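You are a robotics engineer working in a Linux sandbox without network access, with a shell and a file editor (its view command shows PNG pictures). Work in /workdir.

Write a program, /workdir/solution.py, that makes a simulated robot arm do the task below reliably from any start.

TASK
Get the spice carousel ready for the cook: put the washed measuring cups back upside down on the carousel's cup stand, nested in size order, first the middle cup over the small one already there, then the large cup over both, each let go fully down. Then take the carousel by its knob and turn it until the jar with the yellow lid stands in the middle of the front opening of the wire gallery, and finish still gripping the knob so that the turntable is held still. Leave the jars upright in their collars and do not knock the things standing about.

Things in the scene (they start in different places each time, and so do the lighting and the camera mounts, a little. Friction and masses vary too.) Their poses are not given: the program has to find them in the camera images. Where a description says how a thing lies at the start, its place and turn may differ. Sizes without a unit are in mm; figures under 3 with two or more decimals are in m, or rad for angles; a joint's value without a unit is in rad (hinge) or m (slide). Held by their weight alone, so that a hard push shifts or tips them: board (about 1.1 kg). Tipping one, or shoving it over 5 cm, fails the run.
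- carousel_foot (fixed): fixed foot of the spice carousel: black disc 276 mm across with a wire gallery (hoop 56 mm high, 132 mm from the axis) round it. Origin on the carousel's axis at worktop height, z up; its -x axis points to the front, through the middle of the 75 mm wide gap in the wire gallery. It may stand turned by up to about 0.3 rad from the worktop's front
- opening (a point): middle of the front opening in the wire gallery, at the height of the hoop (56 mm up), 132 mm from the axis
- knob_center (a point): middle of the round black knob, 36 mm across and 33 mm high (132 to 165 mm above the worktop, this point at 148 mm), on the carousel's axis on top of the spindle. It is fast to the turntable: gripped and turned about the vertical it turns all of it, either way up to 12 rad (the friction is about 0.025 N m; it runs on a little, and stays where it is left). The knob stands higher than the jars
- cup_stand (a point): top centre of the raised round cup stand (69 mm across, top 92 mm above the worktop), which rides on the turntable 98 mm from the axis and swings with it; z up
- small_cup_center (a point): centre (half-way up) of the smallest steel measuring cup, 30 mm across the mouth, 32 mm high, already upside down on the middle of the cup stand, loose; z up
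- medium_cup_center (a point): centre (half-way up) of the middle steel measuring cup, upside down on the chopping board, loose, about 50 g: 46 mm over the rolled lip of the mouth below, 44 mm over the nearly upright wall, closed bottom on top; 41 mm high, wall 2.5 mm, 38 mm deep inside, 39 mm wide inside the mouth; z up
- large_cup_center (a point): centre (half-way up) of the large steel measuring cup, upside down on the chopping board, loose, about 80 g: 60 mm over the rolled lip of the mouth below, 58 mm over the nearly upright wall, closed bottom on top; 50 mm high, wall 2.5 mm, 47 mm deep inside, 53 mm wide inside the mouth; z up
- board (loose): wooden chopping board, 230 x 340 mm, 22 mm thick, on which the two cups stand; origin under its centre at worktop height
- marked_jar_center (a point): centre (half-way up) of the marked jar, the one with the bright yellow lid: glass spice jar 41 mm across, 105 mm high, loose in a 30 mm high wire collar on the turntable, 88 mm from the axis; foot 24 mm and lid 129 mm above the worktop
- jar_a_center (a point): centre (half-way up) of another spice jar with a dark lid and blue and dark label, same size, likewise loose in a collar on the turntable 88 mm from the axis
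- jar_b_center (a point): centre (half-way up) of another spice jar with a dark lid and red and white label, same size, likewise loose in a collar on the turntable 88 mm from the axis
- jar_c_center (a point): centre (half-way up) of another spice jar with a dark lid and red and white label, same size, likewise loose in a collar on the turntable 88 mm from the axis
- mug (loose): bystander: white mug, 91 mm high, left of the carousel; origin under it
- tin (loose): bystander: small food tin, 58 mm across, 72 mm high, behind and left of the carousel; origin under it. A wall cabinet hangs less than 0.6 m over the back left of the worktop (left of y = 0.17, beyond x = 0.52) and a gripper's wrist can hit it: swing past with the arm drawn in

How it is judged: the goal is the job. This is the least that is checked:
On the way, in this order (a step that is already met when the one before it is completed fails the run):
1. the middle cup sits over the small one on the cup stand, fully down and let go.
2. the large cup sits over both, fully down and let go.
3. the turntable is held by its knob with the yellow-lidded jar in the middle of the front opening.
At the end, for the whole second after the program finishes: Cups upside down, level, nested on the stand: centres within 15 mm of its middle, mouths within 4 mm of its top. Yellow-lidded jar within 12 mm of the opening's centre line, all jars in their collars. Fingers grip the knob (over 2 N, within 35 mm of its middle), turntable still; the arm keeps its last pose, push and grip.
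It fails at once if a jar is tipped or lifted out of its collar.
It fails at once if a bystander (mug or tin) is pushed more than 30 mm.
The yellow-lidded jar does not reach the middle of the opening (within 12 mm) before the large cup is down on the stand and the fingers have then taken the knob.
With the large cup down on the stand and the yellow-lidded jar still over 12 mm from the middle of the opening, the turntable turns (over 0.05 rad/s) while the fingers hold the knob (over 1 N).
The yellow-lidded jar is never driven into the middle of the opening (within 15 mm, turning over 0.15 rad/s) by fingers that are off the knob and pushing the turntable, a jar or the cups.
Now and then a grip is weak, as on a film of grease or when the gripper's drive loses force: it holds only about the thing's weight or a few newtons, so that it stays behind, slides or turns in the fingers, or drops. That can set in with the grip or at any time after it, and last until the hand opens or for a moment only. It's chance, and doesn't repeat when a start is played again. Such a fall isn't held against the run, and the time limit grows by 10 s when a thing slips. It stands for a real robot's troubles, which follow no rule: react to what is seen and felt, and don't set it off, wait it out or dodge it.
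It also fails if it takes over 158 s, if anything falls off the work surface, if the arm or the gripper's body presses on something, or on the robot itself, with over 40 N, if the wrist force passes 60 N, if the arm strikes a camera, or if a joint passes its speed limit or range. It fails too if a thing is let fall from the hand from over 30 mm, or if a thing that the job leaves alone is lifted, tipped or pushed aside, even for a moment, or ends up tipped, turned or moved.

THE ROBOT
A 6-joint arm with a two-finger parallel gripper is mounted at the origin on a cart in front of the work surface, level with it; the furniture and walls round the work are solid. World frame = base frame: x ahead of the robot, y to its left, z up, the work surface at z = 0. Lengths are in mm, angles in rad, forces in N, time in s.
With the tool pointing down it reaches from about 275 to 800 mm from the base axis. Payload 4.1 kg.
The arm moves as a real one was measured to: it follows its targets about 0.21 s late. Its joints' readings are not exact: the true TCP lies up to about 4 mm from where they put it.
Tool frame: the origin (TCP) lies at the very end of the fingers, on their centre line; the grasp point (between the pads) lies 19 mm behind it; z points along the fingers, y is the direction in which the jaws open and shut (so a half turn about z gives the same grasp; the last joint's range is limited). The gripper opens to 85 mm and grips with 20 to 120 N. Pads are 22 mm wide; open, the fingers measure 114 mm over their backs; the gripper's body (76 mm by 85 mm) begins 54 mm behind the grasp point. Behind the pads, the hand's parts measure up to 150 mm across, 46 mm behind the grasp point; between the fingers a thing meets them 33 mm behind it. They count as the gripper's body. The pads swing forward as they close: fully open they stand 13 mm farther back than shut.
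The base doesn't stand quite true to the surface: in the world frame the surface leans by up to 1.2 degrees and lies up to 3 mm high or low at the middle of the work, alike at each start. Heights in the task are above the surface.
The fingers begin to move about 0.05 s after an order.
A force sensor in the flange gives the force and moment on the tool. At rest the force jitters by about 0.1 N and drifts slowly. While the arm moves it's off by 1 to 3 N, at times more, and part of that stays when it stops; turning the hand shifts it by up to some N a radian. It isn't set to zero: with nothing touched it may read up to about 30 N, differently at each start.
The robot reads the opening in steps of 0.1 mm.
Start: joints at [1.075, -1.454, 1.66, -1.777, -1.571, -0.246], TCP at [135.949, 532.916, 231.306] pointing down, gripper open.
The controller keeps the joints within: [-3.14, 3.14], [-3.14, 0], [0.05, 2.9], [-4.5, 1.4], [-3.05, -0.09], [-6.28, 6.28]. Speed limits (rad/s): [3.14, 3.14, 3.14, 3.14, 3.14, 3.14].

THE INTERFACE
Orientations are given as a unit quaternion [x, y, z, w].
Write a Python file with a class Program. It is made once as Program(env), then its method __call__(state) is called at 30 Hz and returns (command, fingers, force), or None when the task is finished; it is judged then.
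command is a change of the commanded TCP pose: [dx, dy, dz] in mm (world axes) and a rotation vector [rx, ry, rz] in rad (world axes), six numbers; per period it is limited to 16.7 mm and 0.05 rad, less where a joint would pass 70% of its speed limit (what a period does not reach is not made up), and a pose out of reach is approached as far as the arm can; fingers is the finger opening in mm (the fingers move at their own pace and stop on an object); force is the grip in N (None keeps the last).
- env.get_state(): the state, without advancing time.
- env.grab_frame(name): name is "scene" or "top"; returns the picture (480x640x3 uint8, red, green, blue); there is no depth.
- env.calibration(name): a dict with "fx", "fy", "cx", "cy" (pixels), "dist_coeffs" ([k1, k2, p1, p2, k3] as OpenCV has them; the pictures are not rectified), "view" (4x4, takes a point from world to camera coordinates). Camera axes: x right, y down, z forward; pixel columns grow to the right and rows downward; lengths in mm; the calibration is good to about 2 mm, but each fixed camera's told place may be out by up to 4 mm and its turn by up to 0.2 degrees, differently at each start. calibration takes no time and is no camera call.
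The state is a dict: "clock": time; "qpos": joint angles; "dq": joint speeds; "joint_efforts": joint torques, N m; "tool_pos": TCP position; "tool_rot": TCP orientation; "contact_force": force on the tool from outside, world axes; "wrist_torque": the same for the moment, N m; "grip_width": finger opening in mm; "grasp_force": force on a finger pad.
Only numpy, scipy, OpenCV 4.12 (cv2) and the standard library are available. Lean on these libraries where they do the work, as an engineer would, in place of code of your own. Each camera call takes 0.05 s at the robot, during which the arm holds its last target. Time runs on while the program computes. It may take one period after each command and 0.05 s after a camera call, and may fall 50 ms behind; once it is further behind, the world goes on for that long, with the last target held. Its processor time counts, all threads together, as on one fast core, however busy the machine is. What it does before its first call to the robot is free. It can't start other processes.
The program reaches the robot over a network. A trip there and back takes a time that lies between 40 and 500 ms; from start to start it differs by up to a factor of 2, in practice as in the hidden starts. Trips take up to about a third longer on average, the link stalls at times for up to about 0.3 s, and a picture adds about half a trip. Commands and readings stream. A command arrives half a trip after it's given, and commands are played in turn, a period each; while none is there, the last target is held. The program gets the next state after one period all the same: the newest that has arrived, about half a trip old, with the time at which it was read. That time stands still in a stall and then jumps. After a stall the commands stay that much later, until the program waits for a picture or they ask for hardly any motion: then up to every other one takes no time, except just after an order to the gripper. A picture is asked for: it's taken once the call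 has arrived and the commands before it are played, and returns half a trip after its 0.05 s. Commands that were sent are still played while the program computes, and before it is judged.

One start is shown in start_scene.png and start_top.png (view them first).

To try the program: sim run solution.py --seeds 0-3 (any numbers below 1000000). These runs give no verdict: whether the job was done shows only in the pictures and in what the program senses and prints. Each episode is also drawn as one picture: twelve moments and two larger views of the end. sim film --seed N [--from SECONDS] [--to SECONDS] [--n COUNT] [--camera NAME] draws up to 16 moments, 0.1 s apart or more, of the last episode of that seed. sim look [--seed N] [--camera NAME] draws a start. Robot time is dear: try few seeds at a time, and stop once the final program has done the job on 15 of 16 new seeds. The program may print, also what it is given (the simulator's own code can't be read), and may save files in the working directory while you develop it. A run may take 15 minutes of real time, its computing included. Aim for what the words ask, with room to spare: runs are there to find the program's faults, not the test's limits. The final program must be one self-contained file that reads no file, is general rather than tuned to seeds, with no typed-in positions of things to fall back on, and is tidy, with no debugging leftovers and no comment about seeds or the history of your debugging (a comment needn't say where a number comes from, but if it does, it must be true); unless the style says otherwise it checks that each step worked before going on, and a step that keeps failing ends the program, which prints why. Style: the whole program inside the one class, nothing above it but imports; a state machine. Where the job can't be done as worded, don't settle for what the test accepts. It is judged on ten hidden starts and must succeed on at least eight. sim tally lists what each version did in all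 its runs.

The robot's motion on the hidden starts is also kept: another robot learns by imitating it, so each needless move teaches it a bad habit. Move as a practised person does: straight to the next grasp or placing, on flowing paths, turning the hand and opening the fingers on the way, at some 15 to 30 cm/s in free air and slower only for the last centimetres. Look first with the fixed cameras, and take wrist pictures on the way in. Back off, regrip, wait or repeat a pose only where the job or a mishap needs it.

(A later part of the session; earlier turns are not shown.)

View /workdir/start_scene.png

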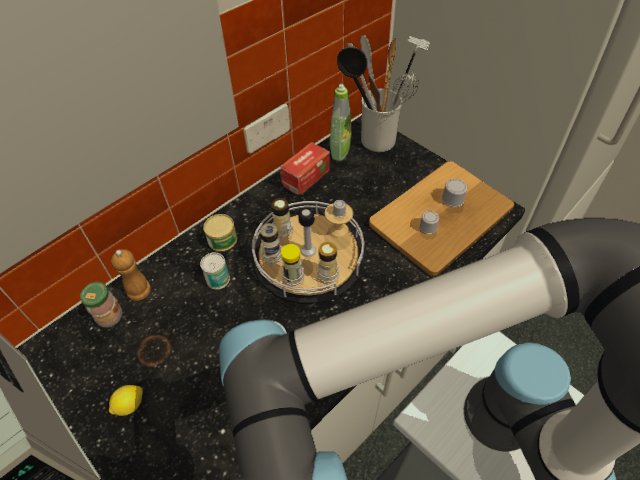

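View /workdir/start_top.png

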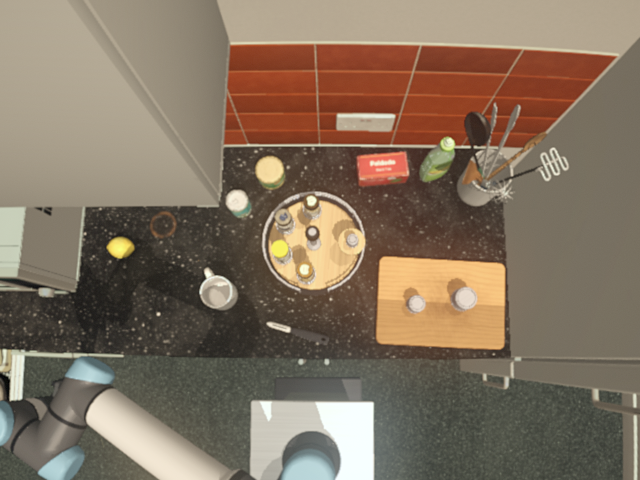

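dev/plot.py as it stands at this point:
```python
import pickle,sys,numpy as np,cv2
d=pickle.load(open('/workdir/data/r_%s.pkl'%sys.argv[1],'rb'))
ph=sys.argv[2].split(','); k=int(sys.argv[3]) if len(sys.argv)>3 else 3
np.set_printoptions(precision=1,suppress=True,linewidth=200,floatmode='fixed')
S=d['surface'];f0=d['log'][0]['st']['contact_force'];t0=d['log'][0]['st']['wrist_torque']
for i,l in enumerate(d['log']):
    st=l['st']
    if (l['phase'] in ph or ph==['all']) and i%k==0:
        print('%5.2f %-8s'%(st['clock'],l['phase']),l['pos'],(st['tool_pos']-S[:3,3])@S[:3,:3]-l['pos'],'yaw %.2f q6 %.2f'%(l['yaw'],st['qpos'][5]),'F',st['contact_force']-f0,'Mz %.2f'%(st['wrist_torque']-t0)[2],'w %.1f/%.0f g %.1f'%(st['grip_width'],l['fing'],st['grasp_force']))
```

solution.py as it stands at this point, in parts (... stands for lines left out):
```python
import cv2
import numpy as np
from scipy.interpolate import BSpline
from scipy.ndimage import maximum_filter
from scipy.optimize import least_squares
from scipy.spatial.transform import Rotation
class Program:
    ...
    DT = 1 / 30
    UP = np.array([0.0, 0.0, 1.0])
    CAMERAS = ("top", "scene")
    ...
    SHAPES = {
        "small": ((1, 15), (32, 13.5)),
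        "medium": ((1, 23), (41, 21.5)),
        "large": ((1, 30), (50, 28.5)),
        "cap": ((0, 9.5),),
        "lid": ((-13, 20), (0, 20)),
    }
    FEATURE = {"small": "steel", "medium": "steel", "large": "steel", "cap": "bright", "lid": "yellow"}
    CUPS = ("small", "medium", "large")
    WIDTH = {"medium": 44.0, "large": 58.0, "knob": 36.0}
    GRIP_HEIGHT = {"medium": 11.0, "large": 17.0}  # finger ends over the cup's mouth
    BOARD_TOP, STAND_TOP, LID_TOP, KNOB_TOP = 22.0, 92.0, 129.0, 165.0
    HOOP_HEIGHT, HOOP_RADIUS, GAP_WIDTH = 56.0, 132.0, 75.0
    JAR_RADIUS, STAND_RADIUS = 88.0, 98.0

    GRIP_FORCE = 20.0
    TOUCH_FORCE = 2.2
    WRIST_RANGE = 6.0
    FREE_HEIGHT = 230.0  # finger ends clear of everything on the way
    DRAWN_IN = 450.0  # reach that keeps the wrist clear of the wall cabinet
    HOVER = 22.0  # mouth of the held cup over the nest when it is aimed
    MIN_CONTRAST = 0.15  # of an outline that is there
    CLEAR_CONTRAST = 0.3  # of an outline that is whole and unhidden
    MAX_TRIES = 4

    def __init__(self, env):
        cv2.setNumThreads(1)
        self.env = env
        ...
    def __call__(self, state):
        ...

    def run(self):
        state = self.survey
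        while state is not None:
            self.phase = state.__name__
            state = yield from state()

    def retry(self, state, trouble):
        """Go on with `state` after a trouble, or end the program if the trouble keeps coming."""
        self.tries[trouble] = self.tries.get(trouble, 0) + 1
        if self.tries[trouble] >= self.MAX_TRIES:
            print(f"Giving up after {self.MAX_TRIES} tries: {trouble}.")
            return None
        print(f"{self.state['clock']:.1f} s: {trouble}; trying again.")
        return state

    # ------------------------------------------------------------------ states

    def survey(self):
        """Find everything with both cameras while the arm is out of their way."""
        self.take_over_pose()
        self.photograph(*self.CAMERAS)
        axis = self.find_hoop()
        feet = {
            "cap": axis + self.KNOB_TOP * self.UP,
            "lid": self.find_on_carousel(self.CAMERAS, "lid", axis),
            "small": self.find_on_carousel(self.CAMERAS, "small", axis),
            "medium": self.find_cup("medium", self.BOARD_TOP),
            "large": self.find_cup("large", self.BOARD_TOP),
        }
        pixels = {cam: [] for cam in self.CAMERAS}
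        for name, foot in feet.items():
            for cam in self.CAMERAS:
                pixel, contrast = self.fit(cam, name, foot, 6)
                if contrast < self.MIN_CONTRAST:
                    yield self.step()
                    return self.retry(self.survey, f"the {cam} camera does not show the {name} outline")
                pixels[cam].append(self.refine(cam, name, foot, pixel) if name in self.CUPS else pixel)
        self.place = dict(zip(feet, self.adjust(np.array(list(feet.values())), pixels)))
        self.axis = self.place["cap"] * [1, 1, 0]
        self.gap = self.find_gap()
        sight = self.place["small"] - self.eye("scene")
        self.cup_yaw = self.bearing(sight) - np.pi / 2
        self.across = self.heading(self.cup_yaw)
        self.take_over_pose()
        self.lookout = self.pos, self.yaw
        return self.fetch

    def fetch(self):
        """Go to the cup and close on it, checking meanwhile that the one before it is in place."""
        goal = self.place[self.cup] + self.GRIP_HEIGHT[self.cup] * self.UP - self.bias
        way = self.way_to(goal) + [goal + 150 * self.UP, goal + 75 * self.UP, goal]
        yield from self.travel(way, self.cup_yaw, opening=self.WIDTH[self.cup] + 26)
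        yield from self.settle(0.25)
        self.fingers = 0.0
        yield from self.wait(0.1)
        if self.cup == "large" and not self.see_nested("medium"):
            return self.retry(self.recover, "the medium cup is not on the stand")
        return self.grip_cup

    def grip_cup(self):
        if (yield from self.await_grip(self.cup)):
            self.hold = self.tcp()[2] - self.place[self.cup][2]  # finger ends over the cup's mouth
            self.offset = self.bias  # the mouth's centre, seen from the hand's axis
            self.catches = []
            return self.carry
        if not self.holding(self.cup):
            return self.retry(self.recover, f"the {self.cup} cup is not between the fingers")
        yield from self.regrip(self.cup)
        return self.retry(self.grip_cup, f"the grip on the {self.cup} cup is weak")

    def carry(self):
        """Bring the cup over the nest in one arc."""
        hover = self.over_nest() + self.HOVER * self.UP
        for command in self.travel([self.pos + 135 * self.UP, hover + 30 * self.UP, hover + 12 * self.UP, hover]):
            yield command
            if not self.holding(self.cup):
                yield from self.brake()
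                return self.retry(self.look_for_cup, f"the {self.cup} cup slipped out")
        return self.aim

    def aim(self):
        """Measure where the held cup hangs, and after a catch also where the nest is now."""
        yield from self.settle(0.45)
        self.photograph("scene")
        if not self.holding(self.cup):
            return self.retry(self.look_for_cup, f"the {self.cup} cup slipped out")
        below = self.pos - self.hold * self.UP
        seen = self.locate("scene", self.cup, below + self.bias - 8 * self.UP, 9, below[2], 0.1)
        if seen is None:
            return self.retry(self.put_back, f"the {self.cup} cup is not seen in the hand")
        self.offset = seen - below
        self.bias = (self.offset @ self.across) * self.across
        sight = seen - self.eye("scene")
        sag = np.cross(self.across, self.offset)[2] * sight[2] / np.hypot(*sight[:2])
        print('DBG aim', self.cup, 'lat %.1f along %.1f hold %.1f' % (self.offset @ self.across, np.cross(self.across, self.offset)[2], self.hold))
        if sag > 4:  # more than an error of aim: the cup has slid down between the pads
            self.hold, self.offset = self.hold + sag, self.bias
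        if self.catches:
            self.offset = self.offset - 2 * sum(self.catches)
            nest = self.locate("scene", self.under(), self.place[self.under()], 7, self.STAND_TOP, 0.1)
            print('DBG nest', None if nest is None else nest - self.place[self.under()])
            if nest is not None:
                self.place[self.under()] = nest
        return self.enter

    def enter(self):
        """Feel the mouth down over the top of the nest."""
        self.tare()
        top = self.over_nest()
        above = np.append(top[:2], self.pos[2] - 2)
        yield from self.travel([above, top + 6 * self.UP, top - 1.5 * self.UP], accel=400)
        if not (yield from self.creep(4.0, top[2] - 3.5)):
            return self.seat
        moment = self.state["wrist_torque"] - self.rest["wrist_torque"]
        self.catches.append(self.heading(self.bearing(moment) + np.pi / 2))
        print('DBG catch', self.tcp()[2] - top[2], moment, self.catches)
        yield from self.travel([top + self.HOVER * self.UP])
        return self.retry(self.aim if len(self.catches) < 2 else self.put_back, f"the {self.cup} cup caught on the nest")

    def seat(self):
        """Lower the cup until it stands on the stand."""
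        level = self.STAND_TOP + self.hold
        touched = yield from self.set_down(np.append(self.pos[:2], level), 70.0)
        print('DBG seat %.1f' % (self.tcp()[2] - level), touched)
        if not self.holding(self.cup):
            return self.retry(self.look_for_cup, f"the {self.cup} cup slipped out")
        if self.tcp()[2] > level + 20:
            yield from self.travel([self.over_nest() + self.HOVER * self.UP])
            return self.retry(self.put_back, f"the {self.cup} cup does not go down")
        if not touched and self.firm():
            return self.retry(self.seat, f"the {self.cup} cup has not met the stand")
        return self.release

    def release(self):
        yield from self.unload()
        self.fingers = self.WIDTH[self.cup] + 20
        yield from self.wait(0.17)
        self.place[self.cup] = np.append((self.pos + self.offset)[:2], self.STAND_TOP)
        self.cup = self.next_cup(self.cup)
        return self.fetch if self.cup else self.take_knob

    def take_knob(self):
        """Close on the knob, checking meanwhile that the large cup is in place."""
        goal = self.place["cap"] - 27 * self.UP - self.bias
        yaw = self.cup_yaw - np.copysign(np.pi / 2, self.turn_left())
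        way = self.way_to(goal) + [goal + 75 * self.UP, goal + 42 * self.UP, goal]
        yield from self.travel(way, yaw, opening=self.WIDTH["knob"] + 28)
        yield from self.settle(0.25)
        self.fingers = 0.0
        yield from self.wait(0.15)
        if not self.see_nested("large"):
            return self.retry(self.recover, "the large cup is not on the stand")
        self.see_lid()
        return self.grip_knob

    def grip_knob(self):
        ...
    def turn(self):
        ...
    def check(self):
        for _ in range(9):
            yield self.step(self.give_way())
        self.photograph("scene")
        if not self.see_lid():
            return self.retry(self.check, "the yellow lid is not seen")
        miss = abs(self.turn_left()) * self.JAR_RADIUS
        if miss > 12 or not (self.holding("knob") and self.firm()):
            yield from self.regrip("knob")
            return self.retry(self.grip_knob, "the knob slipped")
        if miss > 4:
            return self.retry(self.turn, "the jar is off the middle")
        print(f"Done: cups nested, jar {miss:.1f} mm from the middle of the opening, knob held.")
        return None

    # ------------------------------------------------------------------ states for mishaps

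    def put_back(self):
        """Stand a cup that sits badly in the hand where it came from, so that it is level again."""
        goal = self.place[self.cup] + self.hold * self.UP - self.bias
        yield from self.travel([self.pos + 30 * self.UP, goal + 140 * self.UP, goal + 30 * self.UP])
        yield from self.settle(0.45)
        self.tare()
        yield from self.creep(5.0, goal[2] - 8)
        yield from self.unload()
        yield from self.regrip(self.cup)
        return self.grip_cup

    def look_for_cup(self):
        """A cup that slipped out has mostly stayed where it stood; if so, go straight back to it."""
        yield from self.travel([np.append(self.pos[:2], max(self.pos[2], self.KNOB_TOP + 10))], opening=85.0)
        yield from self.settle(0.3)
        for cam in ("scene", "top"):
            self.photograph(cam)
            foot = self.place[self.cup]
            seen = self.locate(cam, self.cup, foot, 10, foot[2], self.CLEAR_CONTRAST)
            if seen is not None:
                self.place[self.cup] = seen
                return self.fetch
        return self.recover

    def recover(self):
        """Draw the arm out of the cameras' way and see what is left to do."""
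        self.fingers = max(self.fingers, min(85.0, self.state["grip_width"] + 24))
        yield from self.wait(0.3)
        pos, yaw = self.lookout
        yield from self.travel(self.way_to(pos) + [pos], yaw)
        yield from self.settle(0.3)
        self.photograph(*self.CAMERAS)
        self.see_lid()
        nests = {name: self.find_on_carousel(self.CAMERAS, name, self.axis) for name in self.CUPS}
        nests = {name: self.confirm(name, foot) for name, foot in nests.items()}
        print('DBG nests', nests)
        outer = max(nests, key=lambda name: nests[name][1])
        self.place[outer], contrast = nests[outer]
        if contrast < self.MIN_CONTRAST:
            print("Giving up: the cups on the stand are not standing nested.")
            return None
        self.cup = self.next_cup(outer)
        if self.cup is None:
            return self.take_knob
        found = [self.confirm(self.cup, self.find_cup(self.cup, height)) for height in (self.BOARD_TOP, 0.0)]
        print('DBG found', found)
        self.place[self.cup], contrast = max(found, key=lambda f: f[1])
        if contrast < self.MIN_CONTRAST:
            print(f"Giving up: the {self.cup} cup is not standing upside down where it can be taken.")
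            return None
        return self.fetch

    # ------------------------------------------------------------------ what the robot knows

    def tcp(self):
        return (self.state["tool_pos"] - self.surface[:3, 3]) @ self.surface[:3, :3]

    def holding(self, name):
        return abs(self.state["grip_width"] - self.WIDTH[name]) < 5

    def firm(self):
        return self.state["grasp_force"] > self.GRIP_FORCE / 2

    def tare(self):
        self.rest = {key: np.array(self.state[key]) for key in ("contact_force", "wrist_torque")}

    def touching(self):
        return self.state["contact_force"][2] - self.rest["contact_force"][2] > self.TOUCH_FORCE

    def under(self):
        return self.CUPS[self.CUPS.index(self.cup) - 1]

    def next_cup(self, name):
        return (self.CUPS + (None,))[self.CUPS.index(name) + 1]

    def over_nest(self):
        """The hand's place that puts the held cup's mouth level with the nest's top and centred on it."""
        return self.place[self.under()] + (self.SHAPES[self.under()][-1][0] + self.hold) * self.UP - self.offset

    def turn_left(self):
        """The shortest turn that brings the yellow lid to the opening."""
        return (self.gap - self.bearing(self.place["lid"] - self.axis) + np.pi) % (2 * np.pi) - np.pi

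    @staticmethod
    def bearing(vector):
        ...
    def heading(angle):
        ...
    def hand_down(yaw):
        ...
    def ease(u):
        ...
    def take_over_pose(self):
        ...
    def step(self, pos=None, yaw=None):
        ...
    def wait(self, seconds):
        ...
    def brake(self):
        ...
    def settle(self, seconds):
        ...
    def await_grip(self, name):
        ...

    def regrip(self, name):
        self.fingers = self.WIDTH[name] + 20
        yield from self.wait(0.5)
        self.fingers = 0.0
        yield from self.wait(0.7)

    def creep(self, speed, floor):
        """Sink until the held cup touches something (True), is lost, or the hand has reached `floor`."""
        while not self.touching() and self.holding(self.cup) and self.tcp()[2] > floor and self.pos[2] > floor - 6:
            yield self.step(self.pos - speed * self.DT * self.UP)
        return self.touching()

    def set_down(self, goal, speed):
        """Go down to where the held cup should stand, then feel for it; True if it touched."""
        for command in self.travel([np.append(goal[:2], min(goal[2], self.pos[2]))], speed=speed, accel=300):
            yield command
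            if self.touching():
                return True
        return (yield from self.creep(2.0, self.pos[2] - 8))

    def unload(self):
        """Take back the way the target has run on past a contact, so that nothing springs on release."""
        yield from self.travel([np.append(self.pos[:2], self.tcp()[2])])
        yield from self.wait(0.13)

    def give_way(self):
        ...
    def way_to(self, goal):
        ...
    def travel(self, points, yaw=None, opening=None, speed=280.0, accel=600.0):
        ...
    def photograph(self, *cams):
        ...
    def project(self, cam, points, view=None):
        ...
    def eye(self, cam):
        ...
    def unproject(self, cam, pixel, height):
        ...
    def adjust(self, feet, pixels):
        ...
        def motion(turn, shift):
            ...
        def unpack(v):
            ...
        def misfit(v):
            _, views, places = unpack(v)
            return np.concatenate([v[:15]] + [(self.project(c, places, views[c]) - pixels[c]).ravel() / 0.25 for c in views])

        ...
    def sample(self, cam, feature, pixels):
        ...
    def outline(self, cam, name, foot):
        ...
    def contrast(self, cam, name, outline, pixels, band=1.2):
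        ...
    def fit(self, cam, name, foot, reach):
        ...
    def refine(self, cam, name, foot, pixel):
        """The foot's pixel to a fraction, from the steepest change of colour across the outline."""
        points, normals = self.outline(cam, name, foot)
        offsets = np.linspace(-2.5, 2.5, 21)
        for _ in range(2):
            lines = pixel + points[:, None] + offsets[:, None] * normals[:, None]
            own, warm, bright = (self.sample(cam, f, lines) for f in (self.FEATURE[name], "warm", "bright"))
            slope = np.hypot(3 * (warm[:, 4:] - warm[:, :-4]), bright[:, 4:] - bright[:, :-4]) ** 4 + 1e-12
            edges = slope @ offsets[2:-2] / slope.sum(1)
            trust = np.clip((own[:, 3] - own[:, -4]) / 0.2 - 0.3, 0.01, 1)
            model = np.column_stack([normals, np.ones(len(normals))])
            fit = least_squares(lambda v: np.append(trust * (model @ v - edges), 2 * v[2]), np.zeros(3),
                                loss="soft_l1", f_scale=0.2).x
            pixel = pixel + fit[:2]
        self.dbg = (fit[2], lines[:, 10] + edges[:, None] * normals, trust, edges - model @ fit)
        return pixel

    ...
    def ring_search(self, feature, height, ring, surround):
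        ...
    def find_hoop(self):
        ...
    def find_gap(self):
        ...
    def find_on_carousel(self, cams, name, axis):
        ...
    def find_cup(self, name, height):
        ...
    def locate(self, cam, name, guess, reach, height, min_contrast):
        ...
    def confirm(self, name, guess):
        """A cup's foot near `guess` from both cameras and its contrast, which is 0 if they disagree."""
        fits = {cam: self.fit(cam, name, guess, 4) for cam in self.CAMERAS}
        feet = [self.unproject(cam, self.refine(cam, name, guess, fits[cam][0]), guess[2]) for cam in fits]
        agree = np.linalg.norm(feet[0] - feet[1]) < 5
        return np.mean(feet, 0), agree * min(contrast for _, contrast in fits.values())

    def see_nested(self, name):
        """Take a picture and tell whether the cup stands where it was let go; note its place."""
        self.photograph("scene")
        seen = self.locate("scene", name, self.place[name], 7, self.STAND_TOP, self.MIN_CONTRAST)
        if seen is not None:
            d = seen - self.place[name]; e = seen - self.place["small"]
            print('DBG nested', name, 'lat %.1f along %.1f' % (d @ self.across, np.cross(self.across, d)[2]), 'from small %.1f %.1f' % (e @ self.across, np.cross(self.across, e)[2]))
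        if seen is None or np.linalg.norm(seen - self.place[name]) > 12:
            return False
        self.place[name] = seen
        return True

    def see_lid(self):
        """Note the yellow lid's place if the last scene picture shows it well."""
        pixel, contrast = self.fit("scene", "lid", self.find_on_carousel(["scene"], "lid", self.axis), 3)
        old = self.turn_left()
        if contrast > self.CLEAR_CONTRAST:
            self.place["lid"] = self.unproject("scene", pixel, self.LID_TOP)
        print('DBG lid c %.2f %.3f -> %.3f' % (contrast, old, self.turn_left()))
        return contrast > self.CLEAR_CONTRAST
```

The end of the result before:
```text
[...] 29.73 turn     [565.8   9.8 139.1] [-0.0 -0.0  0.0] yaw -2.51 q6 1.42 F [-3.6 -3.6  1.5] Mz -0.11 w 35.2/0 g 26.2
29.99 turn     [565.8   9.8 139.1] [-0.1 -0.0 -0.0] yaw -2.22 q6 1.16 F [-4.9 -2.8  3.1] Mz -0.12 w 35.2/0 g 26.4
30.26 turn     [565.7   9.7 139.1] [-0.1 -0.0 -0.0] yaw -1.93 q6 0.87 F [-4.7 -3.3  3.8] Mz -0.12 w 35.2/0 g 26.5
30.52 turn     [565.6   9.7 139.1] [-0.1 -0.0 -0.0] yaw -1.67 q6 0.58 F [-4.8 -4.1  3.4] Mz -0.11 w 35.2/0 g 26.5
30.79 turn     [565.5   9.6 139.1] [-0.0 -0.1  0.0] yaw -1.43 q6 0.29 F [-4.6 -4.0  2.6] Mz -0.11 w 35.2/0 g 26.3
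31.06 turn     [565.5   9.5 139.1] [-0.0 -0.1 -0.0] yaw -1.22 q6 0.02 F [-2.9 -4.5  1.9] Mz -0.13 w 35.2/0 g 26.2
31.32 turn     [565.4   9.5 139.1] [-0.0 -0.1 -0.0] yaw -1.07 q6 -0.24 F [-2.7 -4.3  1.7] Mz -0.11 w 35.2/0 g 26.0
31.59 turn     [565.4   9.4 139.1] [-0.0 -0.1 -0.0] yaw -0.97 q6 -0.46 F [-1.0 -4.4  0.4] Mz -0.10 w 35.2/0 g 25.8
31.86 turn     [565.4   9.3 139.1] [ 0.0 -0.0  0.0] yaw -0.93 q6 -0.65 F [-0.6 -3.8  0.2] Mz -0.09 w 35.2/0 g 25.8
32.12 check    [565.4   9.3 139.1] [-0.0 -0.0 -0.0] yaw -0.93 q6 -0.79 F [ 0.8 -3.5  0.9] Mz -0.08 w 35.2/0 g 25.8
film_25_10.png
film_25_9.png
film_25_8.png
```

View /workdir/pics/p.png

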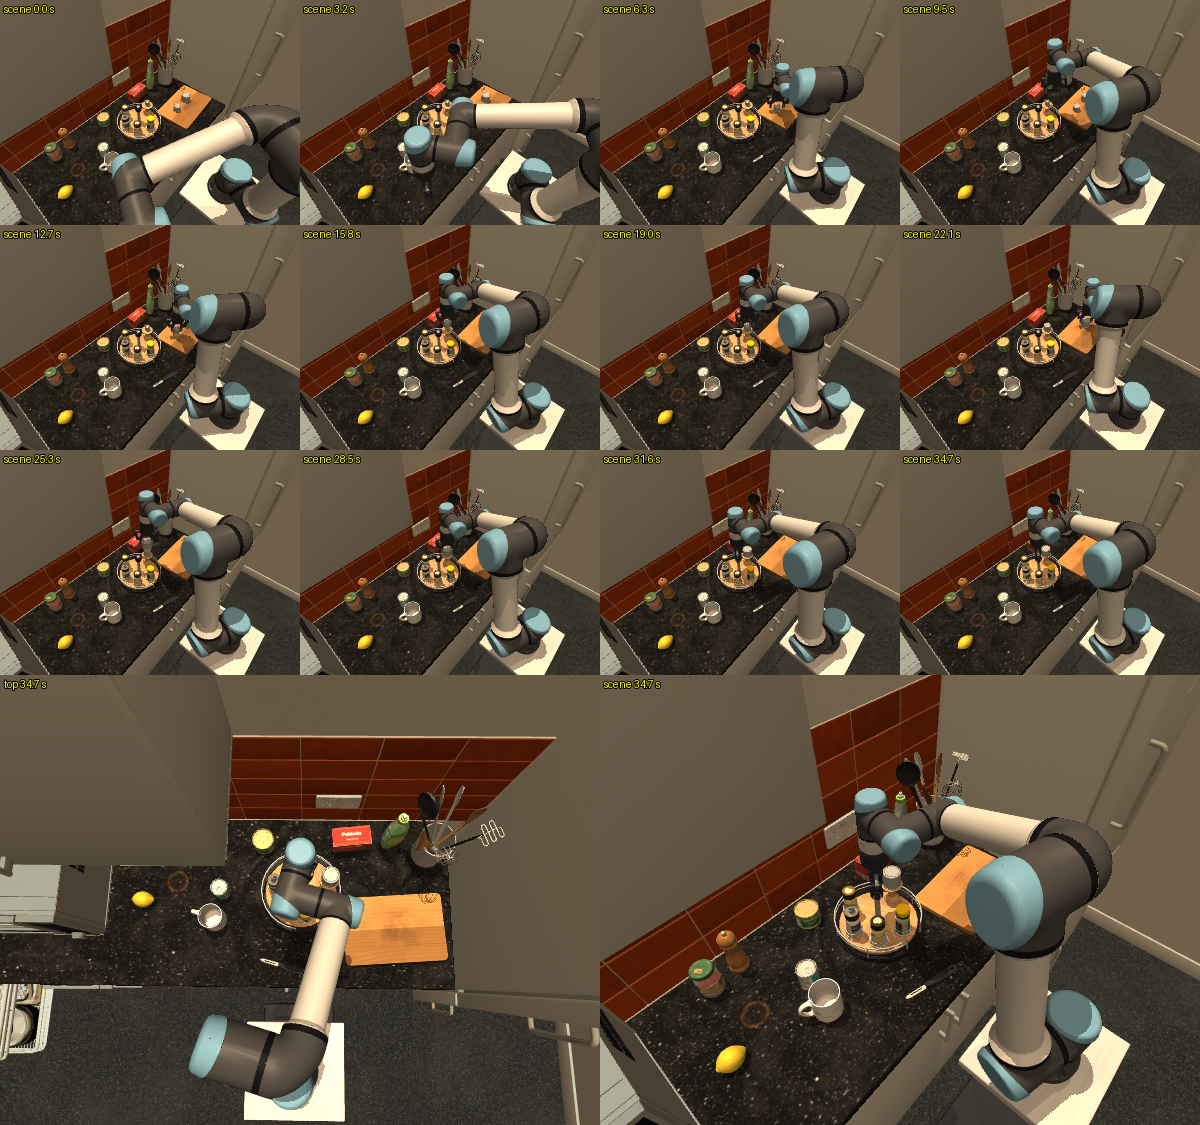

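```bash
cd /workdir/dev; cat > inj.txt <<'E'

_B2=Program
class Program(_B2):
    def __init__(s,env):
        _B2.__init__(s,env); s._plan=dict(PLAN.get(s._key,{})); s._n=0; s._ph=None; s._open=0
    def aim(s):
        r=yield from _B2.aim(s)
        e=s._plan.get(('aim',s.cup))
        if e and not s.catches: s._err=e; 
        if e and (len(s.catches)==0 or e[2]):
            s.offset=s.offset-e[0]*s.across-e[1]*np.cross(s.UP,s.across)
            if len(s.catches)>=e[2]: del s._plan[('aim',s.cup)]
        return r
    def __call__(s,st):
        r=_B2.__call__(s,st)
        if r is None: return r
        k=(s.phase,s.cup); s._n=s._n+1 if k==s._ph else 0; s._ph=k
        if k[0]!='aim' and s._plan.get(k)==s._n:
            del s._plan[k]; s._open=25 if s.phase=='turn' else 4; s._w=st['grip_width']+4; print('INJECT',k,s.pos.round())
        if s._open: s._open-=1; return r[0],s._w,r[2]
        return r
E
cat > goi.sh <<'E'
cd /workdir; (cat solution.py dev/wrap.txt; echo "PLAN=$2"; cat dev/inj.txt) > dev/dbg.py; sim run dev/dbg.py --seeds $1
E
bash goi.sh 0-3 "{'-14.495':{('carry','medium'):14,('carry','large'):22,('turn',None):15},'-22.149':{('aim','medium'):(0,6,1),('carry','large'):30},'-8.552':{('aim','large'):(5,-4,1),('carry','medium'):26},'-15.950':{('enter','medium'):4,('carry','large'):50}}" | grep -v "drawn"
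```

```text
seed 0: ran (49.78 s, 0.23 s of it while the program computed)
  peaks (forces smoothed over 0.04 s; joint_speed as a share of its limit): {'wrist_N': 14.6, 'joint_speed': 0.54}
  printed:
    KEY -14.495
    INJECT ('carry', 'medium') [ 452. -250.  104.]
    7.3 s: the medium cup slipped out; trying again.
    DBG   locate scene medium c 0.43
    DBG   locate scene medium c 0.22
    DBG aim medium lat 3.0 along 1.2 hold 11.2
    DBG seat -0.2 True
    DBG   locate scene medium c 0.33
    DBG nested medium lat 0.2 along 0.2 from small 0.2 0.2
    INJECT ('carry', 'large') [ 457. -304.  159.]
    20.8 s: the large cup slipped out; trying again.
    DBG   locate scene large c 0.05
    DBG   locate top large c 0.00
    DBG lid c 0.56 1.175 -> 1.173
    DBG nests {'small': (array([ 524.88831642, -113.64960502,   92.        ]), np.float32(0.0)), 'medium': (array([ 523.78623338, -102.90973305,   92.        ]), np.float32(0.25148273)), 'large': (array([525.17021206, -98.94556025,  92.        ]), np.float32(0.0))}
    DBG found [(array([ 458.63870571, -288.45100306,   22.        ]), np.float32(0.36835435)), (array([ 464.83339567, -299.81486002,    0.        ]), np.float32(0.0))]
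    DBG   locate scene medium c 0.33
    DBG nested medium lat -0.1 along -0.5 from small 0.2 0.2
    DBG   locate scene large c 0.23
    DBG aim large lat 3.1 along 1.9 hold 17.3
    DBG seat -0.8 True
    DBG   locate scene large c 0.33
    DBG nested large lat 0.0 along -0.5 from small 0.2 -0.3
    DBG lid c 0.59 1.173 -> 1.173
    INJECT ('turn', None) [562.  -7. 139.]
    DBG lid c 0.59 1.173 -> 0.580
    46.0 s: the knob slipped; trying again.
    DBG lid c 0.60 0.580 -> -0.005
    Done: cups nested, jar 0.4 mm from the middle of the opening, knob held.
seed 1: stopped at 33.06 s: the arm or the gripper's body pressed on something with over 40 N (gripper body on medium_cup_c0) (33.06 s, 0.36 s of it while the program computed)
  peaks (forces smoothed over 0.04 s; joint_speed as a share of its limit): {'wrist_N': 51.59, 'joint_speed': 0.25}
  printed:
    KEY -22.149
    DBG   locate scene medium c 0.25
    DBG aim medium lat 0.6 along 3.1 hold 11.2
    DBG seat -2.6 True
    DBG   locate scene medium c 0.33
    DBG nested medium lat -0.1 along 4.7 from small -0.1 4.7
    INJECT ('carry', 'large') [ 528. -145.  186.]
    21.5 s: the large cup slipped out; trying again.
    DBG   locate scene large c 0.00
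    DBG   locate top large c 0.05
    DBG lid c 0.58 2.333 -> 2.335
    DBG nests {'small': (array([548.88127685, -39.22573214,  92.        ]), np.float32(0.13166608)), 'medium': (array([555.13015811, -41.01517515,  92.        ]), np.float32(0.25801852)), 'large': (array([563.4333723 , -38.93638293,  92.        ]), np.float32(0.11604178))}
    DBG found [(array([ 517.68444626, -117.99438485,   22.        ]), np.float32(0.0)), (array([ 524.72142957, -126.21114692,    0.        ]), np.float32(0.4064208))]
seed 2: ran (18.62 s, 0.28 s of it while the program computed)
  peaks (forces smoothed over 0.04 s; joint_speed as a share of its limit): {'wrist_N': 3.45, 'joint_speed': 0.22}
  printed:
    KEY -8.552
    INJECT ('carry', 'medium') [ 512. -281.  165.]
    9.1 s: the medium cup slipped out; trying again.
    DBG   locate scene medium c 0.04
    DBG   locate top medium c 0.02
    DBG lid c 0.61 2.180 -> 2.181
    DBG nests {'small': (array([536.77496002, -99.1562272 ,  92.        ]), np.float32(0.26502308)), 'medium': (array([524.07762403, -98.47102273,  92.        ]), np.float32(0.0)), 'large': (array([569.75989942,  91.71089576,  92.        ]), np.float32(0.0))}
    DBG found [(array([ 504.55521633, -317.26769878,   22.        ]), np.float32(0.0)), (array([ 511.18259929, -328.69837029,    0.        ]), np.float32(0.0))]
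    Giving up: the medium cup is not standing upside down where it can be taken.
seed 3: stopped at 11.72 s: the force at the wrist passed 60 N (11.72 s, 0.21 s of it while the program computed)
  peaks (forces smoothed over 0.04 s; joint_speed as a share of its limit): {'wrist_N': 62.39, 'joint_speed': 0.22}
  printed:
    KEY -15.950
    DBG   locate scene medium c 0.20
    DBG aim medium lat 1.7 along -0.4 hold 11.2
    INJECT ('enter', 'medium') [ 534. -105.  152.]
    DBG seat 29.0 False
    11.4 s: the medium cup slipped out; trying again.
4 run
```

```bash
cd /workdir/dev; python3 plot.py -15.950 enter,seat,look_for_cup 2; python3 - <<'E'
import pickle,numpy as np,cv2
T=[]
for key in ('-22.149','-8.552'):
    d=pickle.load(open('/workdir/data/r_%s.pkl'%key,'rb'))
    T.append(np.hstack([cv2.resize(q['im'][160:330,260:490,::-1],None,fx=3.5,fy=3.5,interpolation=cv2.INTER_CUBIC) for q in d['pics'] if q['phase']=='recover']))
cv2.imwrite('/workdir/pics/p.png',np.vstack(T))
E
cd ..; sim film --seed 1 --from 31 --to 33.1 --n 4 --camera scene;  sim film --seed 3 --from 10.5 --to 11.7 --n 4 --camera scene
```

View /workdir/pics/p.png

```text
picture: /workdir/pics/part_10_1.png
picture: /workdir/pics/part_11_3.png
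```

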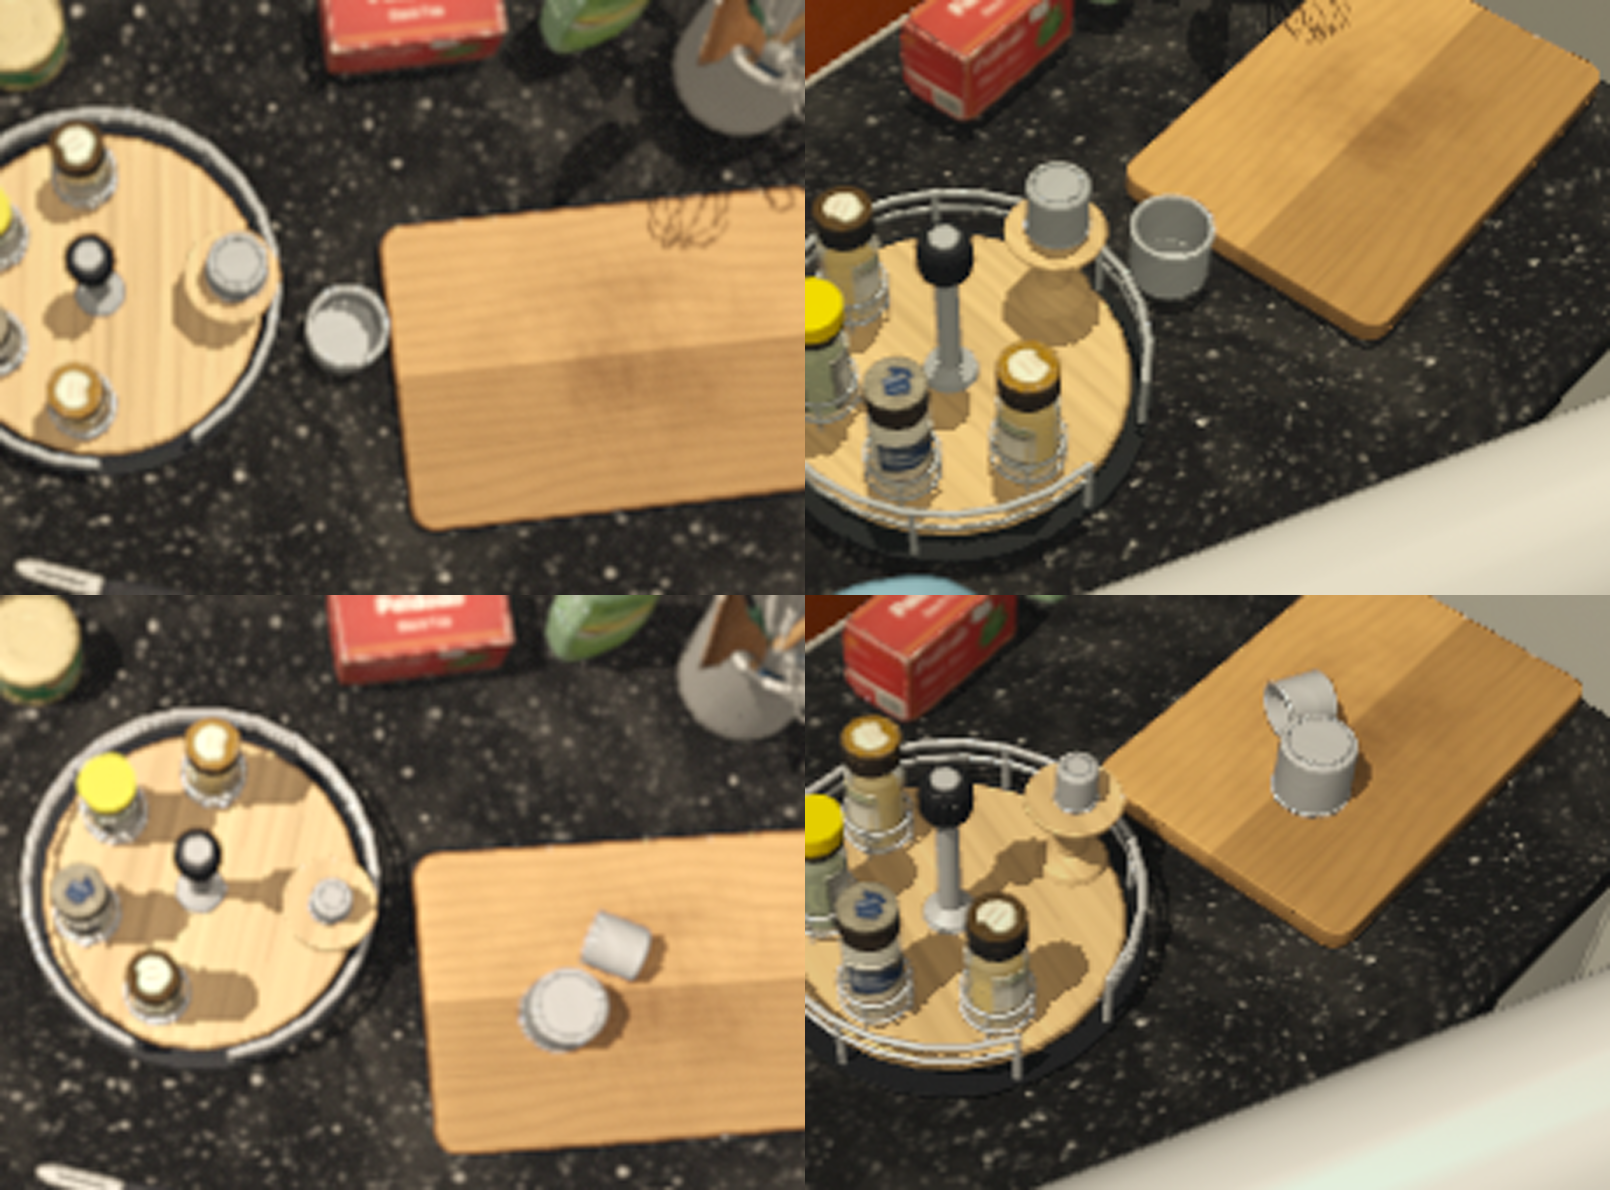

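```bash
cd /workdir/dev; cat > tv4.py <<'E'
import pickle,sys,glob,numpy as np,cv2
sys.path.insert(0,'/workdir')
from solution import Program
np.set_printoptions(precision=2,suppress=True,linewidth=200)
class Env:
    def __init__(s,d): s.d=d
    def calibration(s,c): return s.d['cal'][c]
    def grab_frame(s,c): return s.ims[c]
    def get_state(s): return s.d['log'][0]['st']
R={}
for f in glob.glob('/workdir/data/r_*.pkl'):
    d=pickle.load(open(f,'rb'));e=Env(d);p=Program(e);p.view=d['view'];S=d['place']['small']
    for q in d['pics']:
        if q['cam']!='scene': continue
        e.ims={'scene':q['im']};p.photograph('scene')
        if q['phase'] in('survey','fetch','take_knob'):
            for n in ('medium','large'): R.setdefault((q['phase'],n),[]).append(p.fit('scene',n,S,7)[1])
        if q['phase']=='aim': R.setdefault(('aim',),[]).append(p.fit('scene',q['cup'],q['pos']-[0,0,15],9)[1])
        if q['phase']=='survey': R.setdefault(('empty',),[]).append(p.fit('scene','medium',S+[0,0,50],9)[1])
        if q['phase']=='recover' and '8.552' in f: print('lying',p.fit('scene','medium',np.array([504,-317,22.]),20)[1])
for k,v in R.items(): print(k,np.sort(v))
E
python3 tv4.py
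```

```text
lying 0.24741201
('survey', 'medium') [0.14 0.14 0.15 0.15 0.15 0.16 0.17 0.17 0.17 0.17 0.19]
('survey', 'large') [0.08 0.08 0.09 0.09 0.09 0.1  0.1  0.11 0.11 0.12 0.12]
('empty',) [0.05 0.05 0.06 0.06 0.07 0.07 0.07 0.07 0.08 0.08 0.09]
('aim',) [0.08 0.19 0.2  0.2  0.2  0.21 0.21 0.22 0.22 0.22 0.23 0.23 0.23 0.24 0.25 0.25 0.27 0.27 0.27]
('fetch', 'medium') [0.26 0.27 0.28 0.28 0.3  0.33 0.33 0.33 0.34 0.4 ]
('fetch', 'large') [0.12 0.13 0.13 0.14 0.15 0.15 0.15 0.15 0.16 0.16]
('take_knob', 'medium') [0.15 0.16 0.17 0.17 0.17 0.18 0.19 0.25]
('take_knob', 'large') [0.28 0.3  0.31 0.31 0.32 0.33 0.33 0.42]
```

```bash
cd /workdir; python3 - <<'E'
import re
s=open('solution.py').read()
s=''.join(l for l in s.splitlines(True) if "print('DBG" not in l)
def rep(a,b):
    global s
    assert s.count(a)==1,(s.count(a),a)
    s=s.replace(a,b)
def block(a,b,new):
    global s
    i=s.index(a); j=s.index(b,i); s=s[:i]+new+s[j:]
block("    def fetch(self)","    def release(self)",'''    def fetch(self):
        """Go to the cup and close on it, checking meanwhile that the one before it is in place."""
        goal = self.place[self.cup] + self.GRIP_HEIGHT[self.cup] * self.UP - self.bias
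        goal[2] = max(goal[2], self.BOARD_TOP + 4)
        self.grasp_yaw = self.free_yaw(goal)
        if self.grasp_yaw is None:
            return self.give_up(f"there is no room for the hand beside the {self.cup} cup")
        way = self.way_to(goal) + [goal + 150 * self.UP, goal + 75 * self.UP, goal]
        yield from self.travel(way, self.grasp_yaw, opening=self.WIDTH[self.cup] + 26)
        yield from self.settle(0.25)
        self.fingers = 0.0
        yield from self.wait(0.1)
        if self.cup == "large":
            self.photograph("scene")
            if not self.see_nested("medium"):
                return self.retry(self.recover, "the medium cup is not on the stand")
        return self.grip_cup

    def grip_cup(self):
        if (yield from self.await_grip(self.cup)):
            self.hold = self.tcp()[2] - self.place[self.cup][2]  # finger ends over the cup's mouth
            self.offset = self.bias  # from the hand's axis to the middle of the mouth
            self.catch_side = None
            return self.carry
        if not self.holding(self.cup):
            return self.retry(self.recover, f"the {self.cup} cup is not between the fingers")
        yield from self.regrip(self.cup)
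        return self.retry(self.grip_cup, f"the grip on the {self.cup} cup is weak")

    def carry(self):
        """Bring the cup over the nest in one arc."""
        hover = self.over_nest() + self.HOVER * self.UP
        way = [self.pos + 135 * self.UP, hover + 30 * self.UP, hover + 12 * self.UP, hover]
        for command in self.travel(way, self.cup_yaw):
            yield command
            if not self.holding(self.cup):
                yield from self.brake()
                return self.cup_lost()
        return self.aim

    def aim(self):
        """Measure where the held cup hangs, and after a catch also where the nest is now."""
        yield from self.settle(0.45)
        self.photograph("scene")
        if not self.holding(self.cup):
            return self.cup_lost()
        mouth = self.pos - self.hold * self.UP
        seen = self.locate("scene", self.cup, mouth + self.bias - 8 * self.UP, 9, mouth[2], self.FAINT)
        if seen is None:
            return self.retry(self.put_back, f"the {self.cup} cup is not seen in the hand")
        self.bias = ((seen - mouth) @ self.across) * self.across
        # Along the line of sight a shift and a change of height look alike: a small one is
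        # shared between them, and a large one towards the camera is the cup having slid down.
        shift, sight = (seen - mouth) @ self.along, seen - self.eye("scene")
        sag = shift * sight[2] / (sight @ self.along)
        if sag > 4:
            self.hold, self.offset = self.hold + sag, self.bias
        else:
            self.offset = self.bias + (shift - np.clip(shift / 2, -1.2, 1.2)) * self.along
        if self.catch_side is not None:
            self.offset = self.offset - 2 * self.catch_side
            nest = self.locate("scene", self.under(), self.place[self.under()], 7, self.STAND_TOP, self.FAINT)
            if nest is not None:
                self.place[self.under()] = nest
        return self.enter

    def enter(self):
        """Feel the mouth down over the top of the nest."""
        self.tare()
        top = self.over_nest()
        way = [np.append(top[:2], self.pos[2] - 2), top + 6 * self.UP, top - 1.5 * self.UP]
        caught = yield from self.feel_down(self.travel(way, accel=400), 4.0, top[2] - 3.5)
        if not self.holding(self.cup):
            return self.cup_lost()
        if not caught:
            return self.seat
        then = self.aim if self.catch_side is None else self.put_back
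        self.catch_side = self.heading(self.bearing(self.state["wrist_torque"] - self.rest_torque) + np.pi / 2)
        yield from self.travel([top + self.HOVER * self.UP])
        return self.retry(then, f"the {self.cup} cup caught on the nest")

    def seat(self):
        """Lower the cup until it is felt to stand on the stand."""
        level = min(self.STAND_TOP + self.hold, self.pos[2])
        way = [np.append(self.pos[:2], level)]
        touched = yield from self.feel_down(self.travel(way, speed=70, accel=300), 2.0, level - 7)
        if not self.holding(self.cup):
            return self.cup_lost()
        if self.tcp()[2] > level + 20:
            yield from self.travel([self.over_nest() + self.HOVER * self.UP])
            return self.retry(self.put_back, f"the {self.cup} cup does not go down")
        if not touched and self.firm():  # in a weak grip the cup slides up unfelt
            return self.retry(self.seat, f"the {self.cup} cup has not met the stand")
        return self.release

''')
rep('''        self.place[self.cup] = np.append((self.pos + self.offset)[:2], self.STAND_TOP)
        self.cup = self.next_cup(self.cup)
        return self.fetch if self.cup else self.take_knob
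''','''        return self.go_on_after(self.cup)
''')
rep('''        if not self.see_nested("large"):''','''        self.photograph("scene")
        if not self.see_nested("large"):''')
block("    def put_back(self)","    # ------------------------------------------------------------------ what the robot knows",'''    def put_back(self):
        """Stand a cup that sits badly in the hand where it came from, so that it is level again."""
        goal = self.place[self.cup] + self.hold * self.UP - self.bias
        way = [self.pos + 30 * self.UP, goal + 140 * self.UP, goal + 70 * self.UP, goal + 20 * self.UP]
        yield from self.travel(way, self.grasp_yaw)
        yield from self.settle(0.8)
        self.tare()
        yield from self.feel_down([], 4.0, goal[2] - 10)
        if not self.holding(self.cup):
            return self.cup_lost()
        yield from self.unload()
        yield from self.regrip(self.cup)
        return self.grip_cup

    def look_for_cup(self):
        """A cup that slipped out has mostly stayed near where it stood, or has dropped onto the nest."""
        yield from self.travel([np.append(self.pos[:2], max(self.pos[2], self.KNOB_TOP + 25))], opening=85.0)
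        yield from self.settle(0.3)
        foot = self.place[self.cup]
        for cam in ("scene", "top"):
            self.photograph(cam)
            if cam == "scene" and self.see_nested(self.cup):
                return self.go_on_after(self.cup)
            seen = self.locate(cam, self.cup, foot, 20, foot[2], self.CLEAR)
            if seen is not None:
                self.place[self.cup] = seen
                return self.fetch
        return self.recover

    def recover(self):
        """Draw the arm out of the cameras' way and see what is left to do."""
        self.fingers = max(self.fingers, min(85.0, self.state["grip_width"] + 24))
        yield from self.wait(0.3)
        pos, yaw = self.lookout
        yield from self.travel(self.way_to(pos) + [pos], yaw)
        yield from self.settle(0.3)
        self.photograph(*self.CAMERAS)
        self.see_lid()
        nests = {name: self.confirm(name, self.find_on_carousel(self.CAMERAS, name, self.axis)) for name in self.CUPS}
        outer = max(nests, key=lambda name: nests[name][1])
        self.place[outer], contrast = nests[outer]
        if contrast < self.FAINT:
            return self.give_up("the cups on the stand are not standing nested")
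        for name in self.CUPS[self.CUPS.index(outer) + 1:]:
            found = [self.confirm(name, self.find_cup(name, height)) for height in (self.BOARD_TOP, 0.0)]
            self.place[name], contrast = max(found, key=lambda f: f[1])
            if contrast < self.PLAIN:
                return self.give_up(f"the {name} cup is not found standing on the board or the worktop")
        return self.go_on_after(outer)

''')
block("    def retry(self","    # ------------------------------------------------------------------ states\n",'''    def retry(self, state, trouble):
        """Go on with `state` after a trouble, or end the program if the trouble keeps coming."""
        self.tries[trouble] = self.tries.get(trouble, 0) + 1
        if self.tries[trouble] >= self.MAX_TRIES:
            return self.give_up(f"{trouble}, {self.MAX_TRIES} times")
        print(f"{self.state['clock']:.1f} s: {trouble}.")
        return state

    def give_up(self, reason):
        print(f"Giving up: {reason}.")
        return None

    def cup_lost(self):
        return self.retry(self.look_for_cup, f"the {self.cup} cup slipped out")

    def go_on_after(self, nested):
        self.cup = (self.CUPS + (None,))[self.CUPS.index(nested) + 1]
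        return self.fetch if self.cup else self.take_knob

''')
block("    def tare(self)","    def over_nest",'''    def tare(self):
        self.rest_force, self.rest_torque = np.array(self.state["contact_force"]), np.array(self.state["wrist_torque"])

    def pressure(self):
        return self.state["contact_force"][2] - self.rest_force[2]

    def under(self):
        return self.CUPS[self.CUPS.index(self.cup) - 1]

''')
rep('''    def turn_left(self):''','''    def free_yaw(self, goal):
        """The jaws' bearing nearest the usual one that keeps the hand off the carousel and the other cup."""
        finger = self.WIDTH[self.cup] / 2 + 24
        # How far out a part of the hand is, and the centre and radius that it must keep out of.
        limits = [(finger, self.axis, self.HOOP_RADIUS + 16), (65, self.place[self.under()], 54), (0, self.place[self.under()], 82)]
        if self.cup == "medium":
            limits.append((finger, self.place["large"], 45))
        for yaw in self.cup_yaw + np.pi / 8 * np.array([0, 1, -1, 2, -2, 3, -3, 4]):
            if all(np.hypot(*(goal + side * out * self.heading(yaw) - centre)[:2]) > radius
                   for out, centre, radius in limits for side in (-1, 1)):
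                return yaw
        return None

    def turn_left(self):''')
block("    def creep(self","    def unload",'''    def feel_down(self, approach, speed, floor):
        """Play the approach, then creep to `floor`; stop where the cup touches (True) or is lost."""
        for command in approach:
            yield command
            if self.pressure() > 2 * self.TOUCH_FORCE or not self.holding(self.cup):
                return self.holding(self.cup)
        while self.holding(self.cup) and self.tcp()[2] > floor and self.pos[2] > floor - 6:
            if self.pressure() > self.TOUCH_FORCE:
                return True
            yield self.step(self.pos - speed * self.DT * self.UP)
        return False

''')
block("    def see_nested","    def see_lid",'''    def see_nested(self, name):
        """Note the cup's place if the last scene picture shows it standing over the next smaller one."""
        nest = self.place[self.CUPS[self.CUPS.index(name) - 1]]
        seen = self.locate("scene", name, nest, 7, self.STAND_TOP, self.PLAIN)
        if seen is None or np.linalg.norm(seen - nest) > 12:
            return False
        self.place[name] = seen
        return True

''')
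rep("        old = self.turn_left()\n","")
block("    MIN_CONTRAST =","    MAX_TRIES","    FAINT, PLAIN, CLEAR = 0.12, 0.22, 0.3  # least contrast of an outline: half hidden, whole, unmistakable\n")
s=s.replace("self.CLEAR_CONTRAST","self.CLEAR").replace("self.MIN_CONTRAST","self.FAINT")
rep("        self.dbg = (fit[2], lines[:, 10] + edges[:, None] * normals, trust, edges - model @ fit)\n","")
rep("        self.across = self.heading(self.cup_yaw)\n","        self.across, self.along = self.heading(self.cup_yaw), self.heading(self.bearing(sight))\n")
rep('''            _, views, places = unpack(v)
            return np.concatenate([v[:15]] + [(self.project(c, places, views[c]) - pixels[c]).ravel() / 0.25 for c in views])
''','''            surface, views, places = unpack(v)
            too_steep = max(0.0, np.hypot(*surface[:2, 2]) - self.MAX_LEAN) / 0.001
            misses = [(self.project(c, places, views[c]) - pixels[c]).ravel() / 0.25 for c in views]
            return np.concatenate([v[:15], [too_steep], *misses])
''')
rep("    GRIP_FORCE = 20.0\n","    MAX_LEAN = np.radians(1.2)\n\n    GRIP_FORCE = 20.0\n")
s=s.replace("98.0, 36.0\n\n    MAX","98.0\n    MAX").replace("88.0, 98.0\n\n    MAX_LEAN","88.0, 98.0\n    MAX_LEAN")
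open('solution.py','w').write(s)
E
cat >> dev/wrap.txt <<'E'
    def enter(s):
        print('  aim %s lat %.1f along %.1f hold %.1f'%(s.cup,s.offset@s.across,s.offset@s.along,s.hold))
        return (yield from _Base.enter(s))
    def release(s):
        print('  seat %.1f'%(s.tcp()[2]-92-s.hold))
        return (yield from _Base.release(s))
    def see_nested(s,n):
        u=s.place[s.CUPS[s.CUPS.index(n)-1]]; c=s.fit('scene',n,u,7)[1]; r=_Base.see_nested(s,n); d=s.place[n]-u
        print('  nested',n,r,'c %.2f rel %.1f %.1f'%(c,d@s.across,d@s.along)); return r
    def see_lid(s):
        a=s.turn_left(); r=_Base.see_lid(s); print('  lid',r,'%.3f -> %.3f'%(a,s.turn_left())); return r
E
cat > dev/inj.txt <<'E'

_B2=Program
class Program(_B2):
    def __init__(s,env):
        _B2.__init__(s,env); s._plan=dict(PLAN.get(s._key,{})); s._n=0; s._ph=None; s._open=0
    def aim(s):
        r=yield from _B2.aim(s)
        e=s._plan.get(('aim',s.cup))
        if e:
            s.offset=s.offset-e[0]*s.across-e[1]*s.along
            s._plan[('aim',s.cup)]=(e[0],e[1],e[2]-1) if e[2]>1 else None
        return r
    def __call__(s,st):
        r=_B2.__call__(s,st)
        if r is None: return r
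        k=(s.phase,s.cup); s._n=s._n+1 if k==s._ph else 0; s._ph=k
        if k[0]!='aim' and s._plan.get(k)==s._n:
            del s._plan[k]; s._open=25 if s.phase=='turn' else 4; s._w=st['grip_width']+4; print('INJECT',k,s.pos.round())
        if s._open: s._open-=1; return r[0],s._w,r[2]
        return r
E
bash dev/goi.sh 1-3 "{'-22.149':{('aim','medium'):(0,-8,2),('enter','large'):10},'-8.552':{('aim','large'):(6,-3,1),('carry','medium'):17},'-15.950':{('enter','medium'):4,('carry','large'):18}}" | grep -v "drawn"
```

```text
seed 1: ran (48.05 s, 0.45 s of it while the program computed)
  peaks (forces smoothed over 0.04 s; joint_speed as a share of its limit): {'wrist_N': 28.49, 'joint_speed': 0.49}
  printed:
    KEY -22.149
      aim medium lat 0.7 along 8.9 hold 11.2
    13.2 s: the medium cup does not go down.
      aim medium lat 1.0 along 10.7 hold 11.5
      seat -0.2
      nested medium True c 0.33 rel -0.3 -3.8
      aim large lat 0.8 along 0.0 hold 17.3
    INJECT ('enter', 'large') [550. -35. 152.]
    37.5 s: the large cup slipped out.
      nested large True c 0.33 rel -5.6 -8.6
      nested large True c 0.34 rel -5.6 -8.5
      lid True 2.330 -> 2.335
      lid True 2.335 -> -0.010
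    Done: cups nested, jar 0.9 mm from the middle of the opening, knob held.
seed 2: ran (60.28 s, 0.32 s of it while the program computed)
  peaks (forces smoothed over 0.04 s; joint_speed as a share of its limit): {'wrist_N': 27.07, 'joint_speed': 0.54}
  printed:
    KEY -8.552
    INJECT ('carry', 'medium') [ 503. -353.  125.]
    8.9 s: the medium cup slipped out.
      nested medium False c 0.13 rel 218.9 190.1
    14.4 s: the medium cup slipped out.
      nested medium False c 0.13 rel 213.3 161.3
      aim medium lat 0.0 along 0.0 hold 11.2
      seat -0.4
      nested medium True c 0.35 rel -0.9 1.5
      aim large lat -5.8 along 4.5 hold 17.3
    34.6 s: the large cup does not go down.
      aim large lat 0.4 along 0.5 hold 15.1
      seat -0.5
      nested large True c 0.41 rel -1.6 5.0
      lid True 2.176 -> 2.171
      lid True 2.171 -> -0.001
    Done: cups nested, jar 0.1 mm from the middle of the opening, knob held.
seed 3: ran (38.45 s, 0.69 s of it while the program computed)
  peaks (forces smoothed over 0.04 s; joint_speed as a share of its limit): {'wrist_N': 18.1, 'joint_speed': 0.35}
  printed:
    KEY -15.950
      aim medium lat 1.7 along -0.2 hold 11.2
    INJECT ('enter', 'medium') [ 534. -105.  152.]
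    11.0 s: the medium cup slipped out.
      nested medium True c 0.36 rel 4.2 -2.2
      nested medium True c 0.31 rel 4.4 -2.1
    INJECT ('carry', 'large') [ 463. -355.  138.]
    17.7 s: the large cup slipped out.
      nested large False c 0.15 rel 244.3 173.3
      nested medium True c 0.31 rel 4.4 -2.1
      aim large lat 1.7 along 0.3 hold 17.3
      seat 0.6
      nested large True c 0.34 rel 0.6 1.4
      lid True -2.828 -> -2.832
      lid True -2.832 -> -0.015
    Done: cups nested, jar 1.3 mm from the middle of the opening, knob held.
3 run
```

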